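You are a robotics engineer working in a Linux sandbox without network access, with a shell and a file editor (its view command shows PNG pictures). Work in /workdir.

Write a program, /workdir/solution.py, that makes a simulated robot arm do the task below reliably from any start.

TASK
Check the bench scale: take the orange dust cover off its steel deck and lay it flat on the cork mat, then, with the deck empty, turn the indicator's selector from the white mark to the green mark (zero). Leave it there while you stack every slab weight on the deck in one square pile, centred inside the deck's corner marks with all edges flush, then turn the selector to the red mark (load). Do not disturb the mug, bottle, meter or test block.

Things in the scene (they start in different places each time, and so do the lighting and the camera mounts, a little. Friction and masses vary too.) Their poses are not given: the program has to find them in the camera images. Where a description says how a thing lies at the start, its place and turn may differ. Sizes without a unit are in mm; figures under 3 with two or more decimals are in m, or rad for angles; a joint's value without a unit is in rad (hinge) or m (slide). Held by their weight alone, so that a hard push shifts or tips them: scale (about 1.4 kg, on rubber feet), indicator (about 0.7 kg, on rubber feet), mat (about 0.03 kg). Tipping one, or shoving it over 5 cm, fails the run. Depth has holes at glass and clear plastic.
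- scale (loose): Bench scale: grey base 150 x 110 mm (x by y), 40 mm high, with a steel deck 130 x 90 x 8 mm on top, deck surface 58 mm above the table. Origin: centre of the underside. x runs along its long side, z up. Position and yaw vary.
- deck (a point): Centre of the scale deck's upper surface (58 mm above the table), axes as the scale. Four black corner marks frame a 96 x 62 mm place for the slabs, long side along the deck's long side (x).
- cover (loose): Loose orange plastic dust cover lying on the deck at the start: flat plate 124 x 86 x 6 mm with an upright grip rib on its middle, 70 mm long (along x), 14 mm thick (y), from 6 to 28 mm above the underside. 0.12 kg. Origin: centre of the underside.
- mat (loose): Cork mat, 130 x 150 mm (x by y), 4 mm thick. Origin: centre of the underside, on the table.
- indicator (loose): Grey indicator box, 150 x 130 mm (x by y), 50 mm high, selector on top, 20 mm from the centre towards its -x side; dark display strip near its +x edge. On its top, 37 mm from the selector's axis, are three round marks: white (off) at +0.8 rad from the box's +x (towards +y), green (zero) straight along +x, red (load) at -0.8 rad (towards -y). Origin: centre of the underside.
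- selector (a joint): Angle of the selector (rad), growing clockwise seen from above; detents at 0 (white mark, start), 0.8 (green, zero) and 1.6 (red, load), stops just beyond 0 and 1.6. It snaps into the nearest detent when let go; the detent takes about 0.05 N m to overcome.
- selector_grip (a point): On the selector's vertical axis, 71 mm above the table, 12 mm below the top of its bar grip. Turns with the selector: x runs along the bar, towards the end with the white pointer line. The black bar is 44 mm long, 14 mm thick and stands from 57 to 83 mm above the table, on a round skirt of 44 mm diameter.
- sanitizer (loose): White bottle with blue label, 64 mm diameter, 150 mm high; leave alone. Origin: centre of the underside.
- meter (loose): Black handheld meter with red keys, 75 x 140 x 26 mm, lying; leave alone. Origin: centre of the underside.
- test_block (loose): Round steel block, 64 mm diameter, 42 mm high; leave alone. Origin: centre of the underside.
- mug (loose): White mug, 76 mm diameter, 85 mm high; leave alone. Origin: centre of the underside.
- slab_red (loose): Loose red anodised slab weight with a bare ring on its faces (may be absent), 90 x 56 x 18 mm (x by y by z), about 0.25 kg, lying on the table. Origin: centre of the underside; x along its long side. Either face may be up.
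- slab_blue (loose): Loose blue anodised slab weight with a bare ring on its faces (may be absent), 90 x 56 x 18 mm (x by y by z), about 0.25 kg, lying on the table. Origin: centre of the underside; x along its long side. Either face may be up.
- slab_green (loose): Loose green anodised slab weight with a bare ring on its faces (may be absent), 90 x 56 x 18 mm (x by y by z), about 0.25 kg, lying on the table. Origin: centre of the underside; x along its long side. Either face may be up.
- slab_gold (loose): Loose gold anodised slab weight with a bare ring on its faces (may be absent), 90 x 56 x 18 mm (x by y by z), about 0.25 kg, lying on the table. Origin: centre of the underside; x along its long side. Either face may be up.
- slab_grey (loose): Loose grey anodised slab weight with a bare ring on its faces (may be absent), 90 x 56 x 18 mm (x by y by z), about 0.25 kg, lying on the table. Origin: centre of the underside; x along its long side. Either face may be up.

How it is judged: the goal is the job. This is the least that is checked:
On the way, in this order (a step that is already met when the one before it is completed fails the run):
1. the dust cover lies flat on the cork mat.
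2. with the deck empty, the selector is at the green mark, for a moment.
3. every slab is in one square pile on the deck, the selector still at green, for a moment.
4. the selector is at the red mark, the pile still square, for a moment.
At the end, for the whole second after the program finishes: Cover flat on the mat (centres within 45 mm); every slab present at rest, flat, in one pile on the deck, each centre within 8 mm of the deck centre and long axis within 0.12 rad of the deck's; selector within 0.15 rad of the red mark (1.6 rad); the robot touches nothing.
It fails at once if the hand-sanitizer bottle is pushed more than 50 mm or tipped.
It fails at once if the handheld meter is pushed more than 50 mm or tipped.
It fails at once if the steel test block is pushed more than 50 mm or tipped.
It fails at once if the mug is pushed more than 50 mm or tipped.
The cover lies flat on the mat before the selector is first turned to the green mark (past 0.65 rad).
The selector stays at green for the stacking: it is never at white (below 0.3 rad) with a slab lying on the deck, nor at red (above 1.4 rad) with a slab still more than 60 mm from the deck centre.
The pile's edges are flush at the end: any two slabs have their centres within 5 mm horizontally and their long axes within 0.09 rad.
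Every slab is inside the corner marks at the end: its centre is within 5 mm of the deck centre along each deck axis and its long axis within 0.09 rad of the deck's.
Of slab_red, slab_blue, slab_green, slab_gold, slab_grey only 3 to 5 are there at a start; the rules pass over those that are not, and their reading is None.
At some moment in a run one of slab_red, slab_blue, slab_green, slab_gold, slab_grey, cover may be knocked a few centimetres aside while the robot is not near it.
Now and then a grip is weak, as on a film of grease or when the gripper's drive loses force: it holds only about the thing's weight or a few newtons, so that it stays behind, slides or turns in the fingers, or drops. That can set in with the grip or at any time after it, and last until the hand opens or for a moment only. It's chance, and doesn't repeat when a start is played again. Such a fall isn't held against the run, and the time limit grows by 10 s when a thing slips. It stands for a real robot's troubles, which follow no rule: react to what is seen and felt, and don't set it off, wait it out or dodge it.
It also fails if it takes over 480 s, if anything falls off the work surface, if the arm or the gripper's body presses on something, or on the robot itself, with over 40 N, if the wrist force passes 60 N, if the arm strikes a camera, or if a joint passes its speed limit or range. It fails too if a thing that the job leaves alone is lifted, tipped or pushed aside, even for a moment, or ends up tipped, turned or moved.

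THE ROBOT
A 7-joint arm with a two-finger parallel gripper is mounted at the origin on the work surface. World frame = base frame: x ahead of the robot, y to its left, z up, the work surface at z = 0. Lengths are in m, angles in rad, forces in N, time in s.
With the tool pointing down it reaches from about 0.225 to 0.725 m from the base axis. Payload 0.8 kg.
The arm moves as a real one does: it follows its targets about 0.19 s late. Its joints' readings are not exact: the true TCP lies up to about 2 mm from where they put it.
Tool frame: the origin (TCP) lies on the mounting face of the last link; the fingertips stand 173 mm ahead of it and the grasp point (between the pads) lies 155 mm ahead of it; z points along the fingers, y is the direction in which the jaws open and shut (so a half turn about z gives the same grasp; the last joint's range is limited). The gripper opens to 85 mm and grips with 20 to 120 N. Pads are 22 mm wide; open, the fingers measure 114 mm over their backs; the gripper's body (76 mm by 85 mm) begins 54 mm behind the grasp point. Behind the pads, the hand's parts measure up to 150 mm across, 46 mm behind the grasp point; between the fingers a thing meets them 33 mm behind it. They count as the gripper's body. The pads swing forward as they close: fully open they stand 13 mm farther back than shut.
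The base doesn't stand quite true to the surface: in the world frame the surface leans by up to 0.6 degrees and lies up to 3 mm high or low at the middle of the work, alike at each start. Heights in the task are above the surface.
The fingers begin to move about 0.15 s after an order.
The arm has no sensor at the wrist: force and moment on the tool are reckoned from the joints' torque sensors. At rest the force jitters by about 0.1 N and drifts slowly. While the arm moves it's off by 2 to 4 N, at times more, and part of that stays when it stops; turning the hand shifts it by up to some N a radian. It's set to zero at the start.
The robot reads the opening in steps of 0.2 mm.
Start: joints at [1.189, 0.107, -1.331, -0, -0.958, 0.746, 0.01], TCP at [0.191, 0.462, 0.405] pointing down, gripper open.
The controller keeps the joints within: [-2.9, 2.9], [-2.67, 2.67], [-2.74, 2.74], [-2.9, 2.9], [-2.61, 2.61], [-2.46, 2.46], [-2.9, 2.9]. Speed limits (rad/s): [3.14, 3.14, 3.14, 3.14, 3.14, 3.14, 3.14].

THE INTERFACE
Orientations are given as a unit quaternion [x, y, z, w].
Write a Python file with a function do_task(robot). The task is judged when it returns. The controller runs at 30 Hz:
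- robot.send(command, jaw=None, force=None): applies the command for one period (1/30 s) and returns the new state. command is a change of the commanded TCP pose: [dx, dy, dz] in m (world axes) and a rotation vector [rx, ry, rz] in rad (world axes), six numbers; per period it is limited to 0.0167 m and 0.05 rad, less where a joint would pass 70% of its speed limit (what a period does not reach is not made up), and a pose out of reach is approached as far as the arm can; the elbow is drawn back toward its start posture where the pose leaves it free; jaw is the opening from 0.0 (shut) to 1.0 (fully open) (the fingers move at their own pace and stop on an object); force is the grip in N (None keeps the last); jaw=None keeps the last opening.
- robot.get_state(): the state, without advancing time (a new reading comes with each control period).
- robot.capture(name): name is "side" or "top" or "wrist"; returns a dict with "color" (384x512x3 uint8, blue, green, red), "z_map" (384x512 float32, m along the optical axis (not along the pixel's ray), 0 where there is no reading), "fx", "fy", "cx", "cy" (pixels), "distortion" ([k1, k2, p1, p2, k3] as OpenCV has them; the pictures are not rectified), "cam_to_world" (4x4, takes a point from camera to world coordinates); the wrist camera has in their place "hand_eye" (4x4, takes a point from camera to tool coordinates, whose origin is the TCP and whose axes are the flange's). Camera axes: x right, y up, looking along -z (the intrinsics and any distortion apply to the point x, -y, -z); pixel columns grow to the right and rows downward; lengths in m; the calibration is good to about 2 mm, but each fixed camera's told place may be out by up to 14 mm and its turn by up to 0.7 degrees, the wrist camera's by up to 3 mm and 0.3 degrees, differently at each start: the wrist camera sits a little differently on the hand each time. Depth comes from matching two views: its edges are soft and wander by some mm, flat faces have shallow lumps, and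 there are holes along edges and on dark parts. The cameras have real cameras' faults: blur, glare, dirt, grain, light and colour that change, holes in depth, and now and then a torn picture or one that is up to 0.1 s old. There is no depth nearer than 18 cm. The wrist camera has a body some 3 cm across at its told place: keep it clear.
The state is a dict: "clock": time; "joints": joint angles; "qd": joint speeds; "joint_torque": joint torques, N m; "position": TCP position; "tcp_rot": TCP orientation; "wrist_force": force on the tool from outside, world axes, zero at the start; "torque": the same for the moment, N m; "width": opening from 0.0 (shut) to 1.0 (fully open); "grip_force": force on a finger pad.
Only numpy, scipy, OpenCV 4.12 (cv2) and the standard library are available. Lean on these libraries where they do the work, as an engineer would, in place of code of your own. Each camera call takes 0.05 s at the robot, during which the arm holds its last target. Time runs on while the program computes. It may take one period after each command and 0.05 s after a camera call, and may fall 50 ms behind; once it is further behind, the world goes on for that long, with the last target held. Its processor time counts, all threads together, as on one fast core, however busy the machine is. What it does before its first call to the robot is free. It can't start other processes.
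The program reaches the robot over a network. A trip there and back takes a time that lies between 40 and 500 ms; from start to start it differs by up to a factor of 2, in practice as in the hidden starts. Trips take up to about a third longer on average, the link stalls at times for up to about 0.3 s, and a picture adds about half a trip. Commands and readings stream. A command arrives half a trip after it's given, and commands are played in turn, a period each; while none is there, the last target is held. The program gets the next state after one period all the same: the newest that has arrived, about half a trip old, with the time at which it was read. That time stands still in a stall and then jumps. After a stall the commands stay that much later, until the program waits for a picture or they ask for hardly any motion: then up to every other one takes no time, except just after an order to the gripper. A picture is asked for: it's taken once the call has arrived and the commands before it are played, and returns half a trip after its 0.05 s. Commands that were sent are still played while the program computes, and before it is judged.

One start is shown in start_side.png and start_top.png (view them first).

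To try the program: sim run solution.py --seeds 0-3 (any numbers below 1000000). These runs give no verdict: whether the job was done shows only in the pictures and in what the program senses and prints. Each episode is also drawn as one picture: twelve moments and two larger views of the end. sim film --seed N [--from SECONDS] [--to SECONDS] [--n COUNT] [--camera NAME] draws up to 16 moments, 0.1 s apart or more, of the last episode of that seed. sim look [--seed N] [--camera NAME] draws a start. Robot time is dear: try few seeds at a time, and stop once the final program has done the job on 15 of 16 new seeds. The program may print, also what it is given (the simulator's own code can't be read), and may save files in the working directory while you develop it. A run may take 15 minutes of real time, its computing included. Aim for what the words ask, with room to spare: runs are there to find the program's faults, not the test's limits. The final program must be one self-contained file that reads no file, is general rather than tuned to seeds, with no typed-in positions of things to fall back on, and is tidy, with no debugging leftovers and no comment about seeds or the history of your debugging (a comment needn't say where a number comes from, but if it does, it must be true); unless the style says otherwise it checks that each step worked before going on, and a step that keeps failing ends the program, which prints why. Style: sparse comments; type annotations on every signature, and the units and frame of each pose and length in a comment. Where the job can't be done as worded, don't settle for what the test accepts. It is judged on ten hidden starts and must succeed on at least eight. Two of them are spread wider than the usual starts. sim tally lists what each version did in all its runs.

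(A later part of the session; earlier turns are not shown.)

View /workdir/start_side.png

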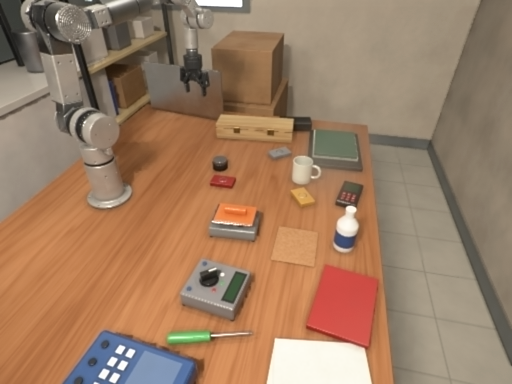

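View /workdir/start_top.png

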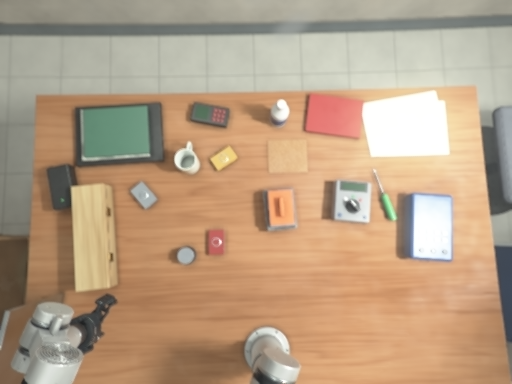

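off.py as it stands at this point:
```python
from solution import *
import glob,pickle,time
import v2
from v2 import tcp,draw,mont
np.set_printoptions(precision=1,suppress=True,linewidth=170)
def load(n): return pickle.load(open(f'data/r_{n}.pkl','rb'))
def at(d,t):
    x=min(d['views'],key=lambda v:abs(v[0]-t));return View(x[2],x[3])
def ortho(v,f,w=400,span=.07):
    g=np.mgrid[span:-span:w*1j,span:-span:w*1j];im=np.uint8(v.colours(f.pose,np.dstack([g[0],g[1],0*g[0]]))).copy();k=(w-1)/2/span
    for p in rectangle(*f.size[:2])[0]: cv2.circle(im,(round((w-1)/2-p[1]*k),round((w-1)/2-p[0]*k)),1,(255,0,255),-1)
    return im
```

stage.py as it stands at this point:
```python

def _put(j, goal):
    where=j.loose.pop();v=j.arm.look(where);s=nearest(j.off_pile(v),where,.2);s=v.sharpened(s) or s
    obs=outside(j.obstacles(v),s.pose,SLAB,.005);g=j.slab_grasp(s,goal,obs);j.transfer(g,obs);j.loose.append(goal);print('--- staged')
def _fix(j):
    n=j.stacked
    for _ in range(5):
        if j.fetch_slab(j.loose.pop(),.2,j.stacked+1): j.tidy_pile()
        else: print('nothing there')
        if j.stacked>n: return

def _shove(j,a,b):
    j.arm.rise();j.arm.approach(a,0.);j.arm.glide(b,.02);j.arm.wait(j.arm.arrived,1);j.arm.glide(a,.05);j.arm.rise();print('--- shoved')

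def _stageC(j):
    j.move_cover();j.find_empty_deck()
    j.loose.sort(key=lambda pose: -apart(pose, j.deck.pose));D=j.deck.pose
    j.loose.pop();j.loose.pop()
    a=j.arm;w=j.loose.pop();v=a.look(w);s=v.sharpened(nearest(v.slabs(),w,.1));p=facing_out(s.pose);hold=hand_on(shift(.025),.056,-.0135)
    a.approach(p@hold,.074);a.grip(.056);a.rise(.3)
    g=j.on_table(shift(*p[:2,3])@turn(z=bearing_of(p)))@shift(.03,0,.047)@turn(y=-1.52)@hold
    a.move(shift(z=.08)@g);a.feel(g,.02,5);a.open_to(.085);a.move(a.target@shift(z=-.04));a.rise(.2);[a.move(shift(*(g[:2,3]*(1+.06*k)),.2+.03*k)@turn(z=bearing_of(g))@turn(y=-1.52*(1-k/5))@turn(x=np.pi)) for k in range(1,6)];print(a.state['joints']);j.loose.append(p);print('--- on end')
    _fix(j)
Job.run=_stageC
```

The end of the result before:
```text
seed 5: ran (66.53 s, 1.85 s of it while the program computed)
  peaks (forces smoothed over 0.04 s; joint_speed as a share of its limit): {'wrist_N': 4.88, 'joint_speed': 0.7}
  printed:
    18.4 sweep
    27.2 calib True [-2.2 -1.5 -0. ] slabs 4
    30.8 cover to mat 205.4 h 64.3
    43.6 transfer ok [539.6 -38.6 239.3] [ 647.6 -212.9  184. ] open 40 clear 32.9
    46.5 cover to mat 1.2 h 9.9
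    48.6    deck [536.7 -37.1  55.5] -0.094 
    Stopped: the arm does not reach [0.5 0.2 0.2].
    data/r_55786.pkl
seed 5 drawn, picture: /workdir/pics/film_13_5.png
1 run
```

```bash
cd /workdir; python3 - <<'E'
s=open('stage.py').read()
s=s.replace("a.move(shift(z=.08)@g);","[a.move(shift(*(g[:2,3]*(1+.06*k)),.2+.03*k)@turn(z=bearing_of(g))@turn(y=-1.52*(1-k/5))@turn(x=np.pi)) for k in range(5,0,-1)];a.move(shift(z=.08)@g);")
open('stage.py','w').write(s)
E
cat dev.py stage.py > dev2.py; sim run dev2.py --seeds 5
```

```text
seed 5: ran (85.48 s, 1.92 s of it while the program computed)
  peaks (forces smoothed over 0.04 s; joint_speed as a share of its limit): {'wrist_N': 4.84, 'joint_speed': 0.62}
  printed:
    18.3 sweep
    27.2 calib True [-2.3 -1.5 -0. ] slabs 4
    30.8 cover to mat 205.0 h 64.3
    43.6 transfer ok [539.  -38.9 239.3] [ 647.7 -212.4  184. ] open 40 clear 33.4
    46.5 cover to mat 1.2 h 9.9
    48.7    deck [536.6 -36.9  55.5] -0.096 
    Stopped: the arm does not reach [0.5 0.2 0.3].
    data/r_55786.pkl
seed 5 drawn, picture: /workdir/pics/film_14_5.png
1 run
```

```bash
cd /workdir; python3 - <<'E'
from off import *
d=load(71113);v=at(d,69.8);deck=v.decks()[0];deck.pose=facing_out(deck.pose);T=deck.pose@shift(z=-.058)
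def render(top,size):
    sh=dict(v.shot);rays=pixel_rays(tuple(v.lens.flat),tuple(v.distortion),(384,512));M=np.linalg.inv(top@shift(z=-size[2]/2))@v.camera
    o=M[:3,3];r=rays@M[:3,:3].T;h=np.array(size)/2;a=(-h-o)/r;b=(h-o)/r;n=np.minimum(a,b).max(2);f=np.maximum(a,b).min(2)
    z=sh['z_map'].copy();m=(n<f)&(n<z);z[m]=n[m];sh['z_map']=z;return View(sh,v.camera)
for name,top,size in(('edge',T@shift(0,.12,.056)@turn(z=.4),(.09,.018,.056)),('end',T@shift(0,.11,.09)@turn(z=1.),(.056,.018,.09)),('lean',T@shift(0,.093,.04)@turn(z=-np.pi/2)@turn(y=-.6),SLAB)):
    w=render(top,size);j=Job.__new__(Job);j.deck=deck;j.mat=Face(T@shift(.1,-.2),MAT,0);j.fixed=v.raised();j.loose=[];j.stacked=0
    j.transfer=lambda g,o:print('  grasp',g.width,g.opening,round(g.clearance,4),g.pick[:3,3]*1e3,g.pick[:3,2],g.place[:3,3]*1e3,g.place[:3,2]) or True
    s=nearest(j.off_pile(w),top,.03);print(name,s and (s.size,to_local(top,s.pose[:3,3])*1e3))
    if s:j.move_slab(w,s,1)
E
sed -n '/^class Arm/,$p' solution.py; awk 'length>120' solution.py
```

```text
edge ((0.09, 0.018, 0.056), array([ 0.5, -0.1,  0. ]))
  grasp 0.018 0.036 0.0401 [563.9 113.3 215.6] [ 0.  0. -1.] [568.1  70.2 182.6] [-0.2  0.5 -0.8]
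end ((0.056, 0.018, 0.09), array([-0.1, -0.6,  0. ]))
  grasp 0.018 0.036 1.0 [563.  102.5 249.5] [ 0.  0. -1.] [574.5  51.8 210.5] [-0.2  0.5 -0.8]
lean ((0.09, 0.056, 0.018), array([-1.5,  0.2, -0. ]))
  grasp 0.056 0.074 0.0197 [568.9 175.4 168.1] [-0.  -0.6 -0.8] [527.6 184.9 174.1] [ 0.  0. -1.]
class Arm:
    def __init__(self, robot: Any) -> None:
        self.robot = robot
        self.mount = np.array(robot.capture("wrist")["hand_eye"], float)  # camera pose, tool frame
        self.state = robot.get_state()
        self.wait(lambda: False, 0.5)
        self.target = self.tcp  # commanded world pose

    @property
    def tcp(self) -> Array:
        # Measured world pose.
        return shift(*self.state["position"]) @ turn(*Rotation.from_quat(self.state["tcp_rot"]).as_rotvec())

    @property
    def opening(self) -> float:
        # m between the pads.
        return self.state["width"] * STROKE

    def wait(self, done: Callable[[], bool], timeout: float) -> bool:
        end = self.state["clock"] + timeout
        while self.state["clock"] < end:
            self.state = self.robot.send(np.zeros(6))
            if done():
                return True
        return False

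    def arrived(self) -> bool:
        error = np.linalg.inv(self.target) @ self.tcp
        return (np.linalg.norm(error[:3, 3]) < 0.0015 and np.abs(self.state["qd"]).max() < 0.012
                and Rotation.from_matrix(error[:3, :3]).magnitude() < 0.01)

    def glide(self, goal: Array, speed: float = 0.25, stop: Callable[[], bool] = lambda: False) -> bool:
        """Stream a move to world pose goal at a mean speed (m/s); False if stop cut it short."""
        ends = self.target, goal
        yaws = [bearing_of(end) + twist_of(end) for end in ends]
        tilts = [Rotation.from_matrix((end @ turn(x=np.pi) @ turn(z=-yaw))[:3, :3]).as_rotvec()
                 for end, yaw in zip(ends, yaws)]
        spin, swing, lean = yaws[1] - yaws[0], bearing_of(goal) - bearing_of(ends[0]), tilts[1] - tilts[0]
        distance = np.linalg.norm(goal[:3, 3] - ends[0][:3, 3])
        angle = np.hypot(max(abs(spin), abs(swing), abs(spin - swing)), np.linalg.norm(lean))
        duration = max(distance / speed, np.sqrt(distance * 3), angle / 0.85, np.sqrt(angle), 2 * PERIOD)
        shares = np.linspace(0, 1, int(duration / PERIOD) + 2)[1:]
        if speed > 0.03:
            shares = (1 - np.cos(np.pi * shares)) / 2
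        for share, point in zip(shares, path(*ends, shares)):
            pose = shift(*point) @ turn(*(tilts[0] + share * lean)) @ turn(z=yaws[0] + share * spin) @ turn(x=np.pi)
            rotation = Rotation.from_matrix(pose[:3, :3] @ self.target[:3, :3].T).as_rotvec()
            self.state = self.robot.send(np.r_[point - self.target[:3, 3], rotation])
            self.target = pose
            if stop():
                return False
        return True

    def move(self, goal: Array, speed: float = 0.25) -> None:
        """Go through free space to world pose goal (speed in m/s) and come to rest there."""
        for _ in range(3):
            self.glide(goal, speed)
            if self.wait(self.arrived, 2.0) or np.abs(self.tcp - goal)[:3, 3].max() < 0.003:
                return
            self.target = self.tcp
        raise Failure(f"the arm does not reach {goal[:3, 3].round(3)}")

    def feel(self, goal: Array, speed: float, limit: float) -> bool:
        """Creep to world pose goal at speed (m/s); False if something resists with over limit N."""
        way = goal[:3, 3] - self.target[:3, 3]
        way /= np.linalg.norm(way)
        for _ in range(TRIES):
            rest = self.state["wrist_force"]
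            done = self.glide(goal, speed, lambda: (rest - self.state["wrist_force"]) @ way > limit)
            # The force reading drifts, so it is a contact only if the arm is held back too.
            self.wait(self.arrived, 1.5)
            if (self.target - self.tcp)[:3, 3] @ way > 0.0015:
                self.glide(self.tcp)
                self.wait(self.arrived, 1.0)
                return False
            if done:
                return True
        return False

    def approach(self, pose: Array, opening: float) -> None:
        """Pass over world pose and come down to it with the pads opening m apart."""
        self.set_jaw(opening)
        self.glide(at_z(pose, self.target[2, 3]))
        self.open_to(opening)
        self.move(pose)

    def rise(self, z: float = LOOK_Z) -> None:
        # z: m, world frame.
        if self.target[2, 3] < z - 0.001:
            self.glide(at_z(self.target, z))

    def set_jaw(self, opening: float) -> None:
        # opening: m between the pads.
        self.state = self.robot.send(np.zeros(6), jaw=min(opening / STROKE, 1.0), force=GRIP_FORCE)

    def open_to(self, opening: float) -> None:
        # opening: m between the pads.
        self.set_jaw(opening)
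        if not self.wait(lambda: abs(self.opening - opening) < 0.003, 4.0):
            raise Failure("the gripper does not open as told")

    def grip(self, width: float) -> bool:
        """Close the fingers; True if they stop on something width m thick."""
        self.set_jaw(0.0)
        self.wait(lambda: self.state["grip_force"] > GRIP_FORCE / 2 or self.opening < width + 0.001, 3.0)
        self.wait(lambda: False, 0.3)
        return self.holds(width)

    def holds(self, width: float) -> bool:
        # width: m between the pads.
        return abs(self.opening - width) < 0.004

    def picture(self) -> View:
        shot = self.robot.capture("wrist")
        self.state = self.robot.get_state()
        return View(shot, self.tcp @ self.mount)

    def look(self, thing: Array, yaw: float | None = None, z: float = LOOK_Z) -> View:
        """Picture from straight above world pose thing, with the TCP at this world yaw (rad) and z (m)."""
        yaw = bearing_of(thing) if yaw is None else yaw
        goal = shift(*thing[:2, 3], z) @ turn(z=yaw) @ turn(x=np.pi) @ shift(*-self.mount[:2, 3])
        radius = np.linalg.norm(goal[:2, 3])
        goal[:2, 3] *= np.clip(radius, 0.25, 0.71) / radius
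        self.rise()
        self.set_jaw(STROKE)
        self.move(goal)
        self.open_to(STROKE)
        return self.picture()


# ---------------------------------------------------------------- the job

@dataclass
class Grasp:
    pick: Array  # TCP world pose
    place: Array  # TCP world pose
    width: float  # m between the pads when holding
    opening: float  # m between the pads on the way down
    clearance: float  # m between the hand and the nearest obstacle
    overhang: float = 0.011  # m by which the thing reaches below the fingertips

    @property
    def reachable(self) -> bool:
        return max(abs(twist_of(self.pick)), abs(twist_of(self.place))) < MAX_TWIST


@dataclass
class Pile:
    view: View
    top: Face | None
    level: int
    stray: Array | None  # world pose of whatever sticks out of the pile or lies beside it
    square: bool


def around(points: Array, pose: Array, radius: float) -> Array:
    # World points (m) within a horizontal radius (m) of the world pose.
    return points[np.linalg.norm(points[:, :2] - pose[:2, 3], axis=1) < radius]


def best_seen(views: list[View], finder: Callable[[View], list[Face]]) -> list[Face]:
    """Each thing once, from the view that looks down on it most steeply."""
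    seen = [(apart(face.pose, view.camera), face) for view in views for face in finder(view)]
    return distinct([face for _, face in sorted(seen, key=lambda pair: pair[0])])


def facing_out(pose: Array) -> Array:
    # The world pose, or its half turn, whichever has x pointing away from the base.
    return pose if abs(twist_of(pose)) <= np.pi / 2 else pose @ turn(z=np.pi)


class Job:
    def __init__(self, robot: Any) -> None:
        self.arm = Arm(robot)
        views: list[View] = []
        for offset in (0.0, 0.25, -0.25):
            views += self.sweep(offset)
            found = {finder.__name__: best_seen(views, finder)
                     for finder in (View.covers, View.mats, View.indicators, View.table_slabs)}
            if all(found.values()) and len(found["table_slabs"]) >= FEWEST_SLABS:
                break
        else:
            raise Failure(f"found only { {name: len(faces) for name, faces in found.items()} }")
        self.cover, self.mat, self.indicator = (found[name][0] for name in ("covers", "mats", "indicators"))
        self.slab_count = min(len(found["table_slabs"]), MOST_SLABS)
        self.loose = [slab.pose for slab in found["table_slabs"]]  # world poses at which to look for slabs
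        self.deck = self.cover
        self.axis, self.angle = self.indicator.pose, WHITE  # the selector's world pose and angle (rad)
        self.stacked = 0
        self.fixed = thinned(np.vstack([view.raised() for view in views]))  # m, world frame
        self.fixed = outside(self.fixed, self.cover.pose @ shift(z=0.03), (*COVER[:2], 0.025), 0.008)
        for pose in self.loose:
            self.fixed = outside(self.fixed, pose, SLAB, 0.012)
        for slab in sorted(found["table_slabs"], key=lambda face: apart(face.pose, self.arm.target)):
            if self.calibrate(slab):
                break
        else:
            raise Failure("the wrist camera's views do not agree")

    def sweep(self, offset: float) -> list[View]:
        # Pictures of all the table in reach, the pattern turned by offset (rad) about the base.
        stations = [(0.56, b) for b in (0.8, 0.27, -0.27, -0.8)] + [(0.40, b) for b in (-0.7, 0.0, 0.7)]
        self.arm.rise()
        views = []
        for radius, bearing in stations:  # m from the base axis, rad about it
            self.arm.move(turn(z=bearing + offset) @ shift(radius, 0, 0.48) @ turn(x=np.pi))
            views.append(self.arm.picture())
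        return views

    def calibrate(self, slab: Face) -> bool:
        """Correct the camera's mount so that two views of a slab, half a turn apart, agree."""
        told = self.arm.mount
        views = [self.arm.look(slab.pose, bearing_of(slab.pose) + side) for side in (np.pi / 2, -np.pi / 2)]
        tools = [view.camera @ np.linalg.inv(told) for view in views]
        mount = told @ turn(*(np.cross(views[0].up, views[1].up) / 2 @ views[0].camera[:3, :3]))
        centres = []
        for view in (View(view.shot, tool @ mount) for view, tool in zip(views, tools)):
            face = nearest(view.slabs(), slab.pose, 0.08)
            face = face and view.sharpened(face)
            if face is None:
                return False
            centres.append(face.pose[:3, 3])
        error = (centres[1] - centres[0]) / 2 @ tools[0][:3, :2]  # m, tool x and y
        if np.linalg.norm(error) > 0.006:
            return False
        self.arm.mount = shift(*error) @ mount
        return True

    def obstacles(self, view: View) -> Array:
        # World points (m); the tallest things come too close to the camera to show in its depth.
        self.fixed = self.fixed[~view.sees_through(self.fixed)]
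        return np.vstack([view.raised(), self.fixed[self.fixed[:, 2] > 0.075]])

    def transfer(self, grasp: Grasp, obstacles: Array) -> bool:
        """Pick, carry over obstacles (m, world frame) and set down; False if the thing is lost."""
        arm = self.arm

        def lost() -> bool:
            return not arm.holds(grasp.width)

        carry_z = max(grasp.pick[2, 3], grasp.place[2, 3]) + 0.008  # m, world z of the TCP
        if apart(grasp.pick, grasp.place) > 0.02:
            route = cKDTree(path(grasp.pick, grasp.place, np.linspace(0, 1, 30))[:, :2])
            pile = to_world(self.slot(self.stacked), rectangle(*SLAB[:2])[0])
            below = np.vstack([obstacles, self.fixed, pile])
            highest = below[route.query(below[:, :2])[0] < 0.09, 2].max(initial=0.02)
            carry_z = max(carry_z + 0.012, highest + 0.02 + grasp.overhang + FINGERTIPS)

        arm.approach(grasp.pick @ shift(z=-0.02), grasp.opening)
        held = (arm.feel(grasp.pick, 0.012, 8.0) and arm.grip(grasp.width)
                and arm.glide(at_z(grasp.pick, carry_z), 0.12, lost)
                and arm.glide(at_z(grasp.place, carry_z), 0.2, lost))
        if held:
            arm.move(at_z(grasp.place, min(carry_z, grasp.place[2, 3] + 0.02)), 0.1)
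            held = not lost()
        if held:
            arm.feel(grasp.place, 0.008, 5.0)
        arm.open_to(min(max(grasp.opening, arm.opening + 0.006), STROKE))
        arm.glide(arm.target @ shift(z=-0.03))
        return held

    def move_cover(self) -> None:
        """Bring the cover from wherever it is to the middle of the mat."""
        for _ in range(TRIES + 1):
            view, self.cover = self.find_cover()
            if self.cover.flat and apart(self.cover.pose, self.mat.pose) < 0.015 and self.cover.height < 0.013:
                return
            obstacles = outside(self.obstacles(view), self.cover.pose @ shift(z=0.022), (*COVER[:2], 0.028), 0.008)
            goal = self.mat.pose @ shift(z=COVER[2])
            grasps = []
            for a, b in product((0, np.pi), repeat=2):
                ends = hand_on(self.cover.pose @ turn(z=a), RIB, 0.005), hand_on(goal @ turn(z=b), RIB, 0.005)
                grasps.append(Grasp(*ends, RIB, 0.04, min(hand_clearance(end, 0.04, obstacles) for end in ends)))
            grasp = max((g for g in grasps if g.reachable),
                        key=lambda g: min(g.clearance, 0.01) - 0.001 * (abs(twist_of(g.pick)) + abs(twist_of(g.place))))
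            self.transfer(grasp, obstacles)
            self.cover = replace(self.cover, pose=self.arm.tcp)
        raise Failure("the cover does not come to lie on the mat")

    def find_cover(self) -> tuple[View, Face]:
        where = self.cover.pose
        for attempt in range(TRIES):
            view = self.arm.look(where)
            cover = nearest(view.covers(), where, 1.0)
            if cover and apart(cover.pose, where) < 0.03:
                return view, cover
            if cover is None and attempt % 2:
                cover = nearest(best_seen(self.sweep(0.05 * attempt), View.covers), where, 2.0)
            where = cover.pose if cover else where
        raise Failure("the cover is not to be seen with its rib up")

    def find_empty_deck(self) -> None:
        where = self.deck.pose
        for attempt in range(TRIES):
            view = self.arm.look(where, yaw_of(facing_out(where)) + 0.15 * attempt)
            deck = nearest(view.decks(), where, 0.1)
            sharp = deck and apart(deck.pose, where) < 0.02 and view.sharpened(deck, CORNER_MARKS)
            if sharp:
                self.deck = replace(sharp, pose=facing_out(sharp.pose))
                if len(self.on_deck(view)) < 20:
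                    self.fixed = np.vstack([self.fixed, around(view.raised(), self.deck.pose, DECK[0] / 2)])
                    return
            where = deck.pose if deck else where
        raise Failure("the deck is not to be seen empty")

    def on_deck(self, view: View) -> Array:
        # World points (m) of what lies on the deck.
        points = view.raised()
        return points[box_distance(to_local(self.deck.pose, points), (0, 0, 0.107), (0.075, 0.055, 0.1)) < 0]

    def slot(self, level: int) -> Array:
        # World pose of the top face of a square pile of so many slabs.
        return self.deck.pose @ shift(z=level * SLAB[2])

    def read_selector(self) -> None:
        for attempt in range(TRIES):
            view = self.arm.look(self.indicator.pose @ turn(z=2.0 * attempt) @ shift(0.012 * attempt))
            indicator = nearest(view.indicators(), self.indicator.pose, 0.06)
            reading = indicator and view.selector(indicator)
            if reading:
                self.axis, self.angle = reading
                return
        raise Failure("the selector cannot be read")

    def turn_selector(self, mark: float) -> None:
        # mark: rad, as the selector's angle.
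        arm = self.arm
        for _ in range(TRIES):
            if abs(self.angle - mark) < 0.12:
                return
            middle = facing_out(self.axis @ turn(z=GREEN - (self.angle + mark) / 2))
            start, end = (hand_on(middle @ turn(z=side * (mark - self.angle) / 2), RIB, 0.014) for side in (1, -1))
            arm.approach(start @ shift(z=-0.025), 0.04)
            if arm.feel(start, 0.012, 8.0) and arm.grip(RIB):
                arm.glide(end)
                arm.wait(arm.arrived, 1.5)
            arm.open_to(0.04)
            self.read_selector()
        if abs(self.angle - mark) >= 0.12:
            raise Failure(f"the selector does not stay at {mark} rad")

    def slab_grasp(self, slab: Face, goal: Array, obstacles: Array) -> Grasp:
        """The roomiest grasp that takes the slab's top face to world pose goal, past obstacles (m, world)."""
        near_pick = around(obstacles, slab.pose, 0.15)
        if slab.flat:  # the fingertips stop short of whatever it lies on
            near_pick = near_pick[to_local(slab.pose, near_pick)[:, 2] > -BITE - 0.001]
        else:
            span = np.arange(-0.07, 0.07, 0.005)  # m, table under the slab
            near_pick = np.vstack([near_pick, to_world(self.on_table(slab.pose), grid(span, span))])
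        near_place = around(self.fixed[self.fixed[:, 2] > 0.075], goal, 0.2)
        width = slab.size[1]
        options = []
        for flip, back, along, room in product((0, np.pi), (0, np.pi), (0, 0.14, -0.14, 0.28, -0.28), (0.018, 0.012, 0.007)):
            hold = hand_on(shift(along * slab.size[0]), width, -BITE)
            pick, place = slab.pose @ turn(z=flip) @ hold, goal @ turn(z=back) @ hold
            gap = min(hand_clearance(pick, width + room, near_pick), hand_clearance(place, width + room, near_place))
            score = min(gap, 0.006) + 0.15 * room - 0.01 * abs(along) - 0.0004 * (abs(twist_of(pick)) + back)
            options.append((score, Grasp(pick, place, width, width + room, gap, slab.size[2] - BITE)))
        return max((option for option in options if option[1].reachable), key=lambda option: option[0])[1]

    def free_spot(self, near: Array, obstacles: Array) -> Array:
        # World pose on the table, close to world pose near and well clear of obstacles (m, world).
        mat = to_world(self.mat.pose, rectangle(*MAT[:2])[0])
        taken = cKDTree(np.vstack([obstacles, self.fixed, mat, *(pose[:3, 3] for pose in self.loose)])[:, :2])
        spots = np.array([(r * np.cos(b), r * np.sin(b)) for r in np.arange(0.3, 0.62, 0.02)
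                          for b in np.arange(-0.9, 0.9, 0.04)])
        room = np.minimum(taken.query(spots)[0], 0.11)
        spot = spots[np.argmax(room - 0.05 * np.linalg.norm(spots - near[:2, 3], axis=1))]
        return self.on_table(shift(*spot) @ turn(z=np.arctan2(spot[1], spot[0])))

    def on_table(self, pose: Array) -> Array:
        # The world pose laid flat on the table top below it.
        table = self.deck.pose @ shift(z=-DECK_HEIGHT)
        return frame(to_world(table, to_local(table, pose[:3, 3]) * [1, 1, 0]), pose[:3, 0], table[:3, 2])

    def push_free(self, slab: Face, obstacles: Array) -> None:
        """Slide a slab that the fingers can't get round away from obstacles (m, world frame)."""
        base = self.on_table(slab.pose)
        obstacles = around(obstacles, base, 0.25)
        half = np.divide(slab.size, 2)
        corners = to_world(slab.pose, np.array(list(product((-1, 1), (-1, 1), (-2, 0)))) * half)
        quarters = np.arange(4) * np.pi / 2
        for length, heading, spin in product(np.arange(0.03, 0.16, 0.02), quarters, quarters):  # m, rad, rad
            track = base @ turn(z=heading)
            behind = to_local(track, corners)[:, 0].min() - 0.014  # m along the track, shut fingers touching
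            hands = [hand_on(track @ shift(behind + run) @ turn(z=spin), 0.0, max(slab.height - 1.5 * half[2], 0.005))
                     for run in np.linspace(-0.006, length, 8)]
            slides = [shift(*track[:3, 0] * run) for run in np.linspace(0, length, 5)]
            if (max(abs(twist_of(hand)) for hand in hands) < MAX_TWIST
                    and all(len(obstacles) - len(outside(obstacles, slide @ slab.pose, slab.size, -0.003)) < 5
                            for slide in slides)
                    and hand_clearance(hand_on(slides[-1] @ base, SLAB[1], 0.004), SLAB[1] + 0.012, obstacles) > 0.004
                    and all(hand_clearance(hand, 0.0, obstacles) > 0.002 for hand in hands)):
                self.arm.approach(hands[0] @ shift(z=-0.02), 0.0)
                if self.arm.feel(hands[0], 0.012, 8.0):
                    self.arm.feel(hands[-1], 0.02, 7.0)
                self.arm.glide(shift(*track[:3, 0] * -0.005) @ self.arm.target)
                self.arm.move(at_z(self.arm.target, LOOK_Z))
                self.loose.append(slides[-1] @ base)
                return
        if not self.loose:
            raise Failure("there is no room to grip a slab or to push it free")
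        self.loose.insert(0, slab.pose)

    def move_slab(self, view: View, slab: Face, level: int | None) -> None:
        """Put the slab on the pile at this level or, if None or if it isn't flat, on the table."""
        slab = view.sharpened(slab) or slab
        obstacles = outside(self.obstacles(view), slab.pose, slab.size, 0.005)
        to_pile = level is not None and slab.flat and slab.size == SLAB
        if to_pile:
            goal = self.slot(level)
        else:
            # A slab on its edge is set down leaning past its balance, so that it falls flat.
            lean = 0.0 if slab.size == SLAB else 0.6  # rad
            foot = shift(z=np.sin(lean) * slab.size[1] / 2) @ turn(x=lean)
            goal = self.free_spot(slab.pose, obstacles) @ foot @ shift(z=slab.size[2])
        grasp = self.slab_grasp(slab, goal, obstacles)
        if grasp.clearance < 0.001:
            self.push_free(slab, obstacles)
        elif not self.transfer(grasp, obstacles):
            self.loose.append(self.arm.tcp)
        elif not to_pile:
            self.loose.append(goal)

    def slabs_in(self, view: View) -> list[Face]:
        """All slabs in the view; a narrow face counts only where nothing else is known to be."""
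        known = cKDTree(self.fixed)
        return view.slabs() + [face for face in view.standing_slabs() if known.query(face.pose[:3, 3])[0] > 0.007]

    def inspect_pile(self) -> Pile:
        z = max(LOOK_Z, self.slot(self.stacked + 1)[2, 3] + 0.28)  # m, world z that keeps the top in depth range
        for attempt in range(3):
            view = self.arm.look(self.deck.pose, yaw_of(self.deck.pose), z + 0.02 * attempt)
            deck = self.stacked < 3 and view.sharpened(self.deck)  # a taller pile hides the deck's ends
            if deck and apart(deck.pose, self.deck.pose) > 0.0018:
                self.deck = deck
            load = self.on_deck(view)
            if len(load) < 20:
                return Pile(view, None, 0, None, True)
            tops = [slab for slab in self.slabs_in(view)
                    if apart(slab.pose, self.deck.pose) < 0.07 and slab.height > DECK_HEIGHT + 0.005]
            if tops:
                break
        else:
            return Pile(view, None, 0, shift(*load.mean(0)), False)
        top = max(tops, key=lambda slab: slab.height)
        top = view.sharpened(top) or top
        level = round((top.height - DECK_HEIGHT) / SLAB[2])
        strays = outside(outside(load, top.pose, top.size, 0.005), self.slot(level), (*SLAB[:2], 0.2), 0.006)
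        stray = shift(*strays.mean(0)) if len(strays) > 15 else None
        leeway = 1.0 if level > self.stacked else 1.4  # noise must not undo a slab that has passed
        square = (stray is None and top.flat and top.size == SLAB and level <= self.stacked + 1
                  and apart(top.pose, self.slot(level)) < 0.0018 * leeway
                  and abs(wrap(yaw_of(top.pose) - yaw_of(self.deck.pose), np.pi)) < 0.03 * leeway)
        return Pile(view, top, level, stray, square)

    def tidy_pile(self) -> None:
        """Count the pile, after setting its top slab straight or taking off what lies askew."""
        for _ in range(2 * TRIES):
            pile = self.inspect_pile()
            if pile.square:
                self.stacked = pile.level
                return
            if pile.stray is not None and self.fetch_slab(pile.stray, 0.07, None):
                continue
            if pile.top:
                # A slab that is far out may hide shifted ones, so it comes off to let them be seen.
                near = apart(pile.top.pose, self.deck.pose) < (0.008 if pile.level > self.stacked else 0.004)
                sound = pile.stray is None and (pile.level == 1 or near and 1 < pile.level <= self.stacked + 1)
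                self.stacked = int(np.clip(pile.level - 1, 0, self.stacked))
                self.move_slab(pile.view, pile.top, pile.level if sound else None)
        raise Failure("the pile cannot be made square")

    def off_pile(self, view: View) -> list[Face]:
        return [slab for slab in self.slabs_in(view) if apart(slab.pose, self.deck.pose) > 0.03]

    def fetch_slab(self, where: Array, within: float, level: int | None) -> bool:
        """Find a slab within so many m of world pose where and move it as move_slab does."""
        for _ in range(3):
            view = self.arm.look(where)
            slab = nearest(self.off_pile(view), where, within)
            if slab is None:
                return False
            if apart(slab.pose, where) < 0.02:
                self.loose = [pose for pose in self.loose if apart(pose, slab.pose) > 0.04]
                self.move_slab(view, slab, level)
                return True
            where = slab.pose
        return False

    def stack_slabs(self) -> None:
        """Stack slabs until none is left anywhere on the table."""
        self.loose.sort(key=lambda pose: -apart(pose, self.deck.pose))
        sweeps = 0
        for _ in range(TRIES * self.slab_count):
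            if self.stacked == MOST_SLABS:
                return
            if self.loose:
                if self.fetch_slab(self.loose.pop(), 0.2, self.stacked + 1):
                    self.tidy_pile()
            elif sweeps < TRIES:
                self.loose = [slab.pose for slab in best_seen(self.sweep(0.12 - 0.08 * sweeps), self.off_pile)]
                sweeps += 1
                if not self.loose and self.stacked >= self.slab_count:
                    return
        raise Failure(f"{self.stacked} of {self.slab_count} slabs are stacked and no other can be fetched")

    def run(self) -> None:
        self.move_cover()
        self.find_empty_deck()
        self.read_selector()
        for _ in range(3):  # anything may be knocked aside, so each turn of the selector follows a fresh look
            self.move_cover()
            self.turn_selector(GREEN)
            if self.stacked:
                self.tidy_pile()
            self.stack_slabs()
            count = self.stacked
            self.move_cover()
            if self.pile_stands(count):
                self.turn_selector(RED)
                self.move_cover()
                if self.pile_stands(count):
                    return
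        raise Failure("the pile does not stay square")

    def pile_stands(self, count: int) -> bool:
        return any(pile.square and pile.level == count for pile in (self.inspect_pile() for _ in range(2)))


def do_task(robot: Any) -> None:
    try:
        job = Job(robot)
        job.run()
        print(f"Done: cover on the mat, {job.stacked} slabs stacked, selector at red.")
    except Failure as reason:
        print(f"Stopped: {reason}.")
        mask[mask] = (np.abs((self.points[mask] - centre) @ normal) < 0.0025) & (np.abs(self.normals[mask] @ normal) > 0.4)
                    found += [part for part in parts if part.fits(SLAB, 0.008) and self.sharpened(replace(part, size=SLAB))]
        for flip, back, along, room in product((0, np.pi), (0, np.pi), (0, 0.14, -0.14, 0.28, -0.28), (0.018, 0.012, 0.007)):
```

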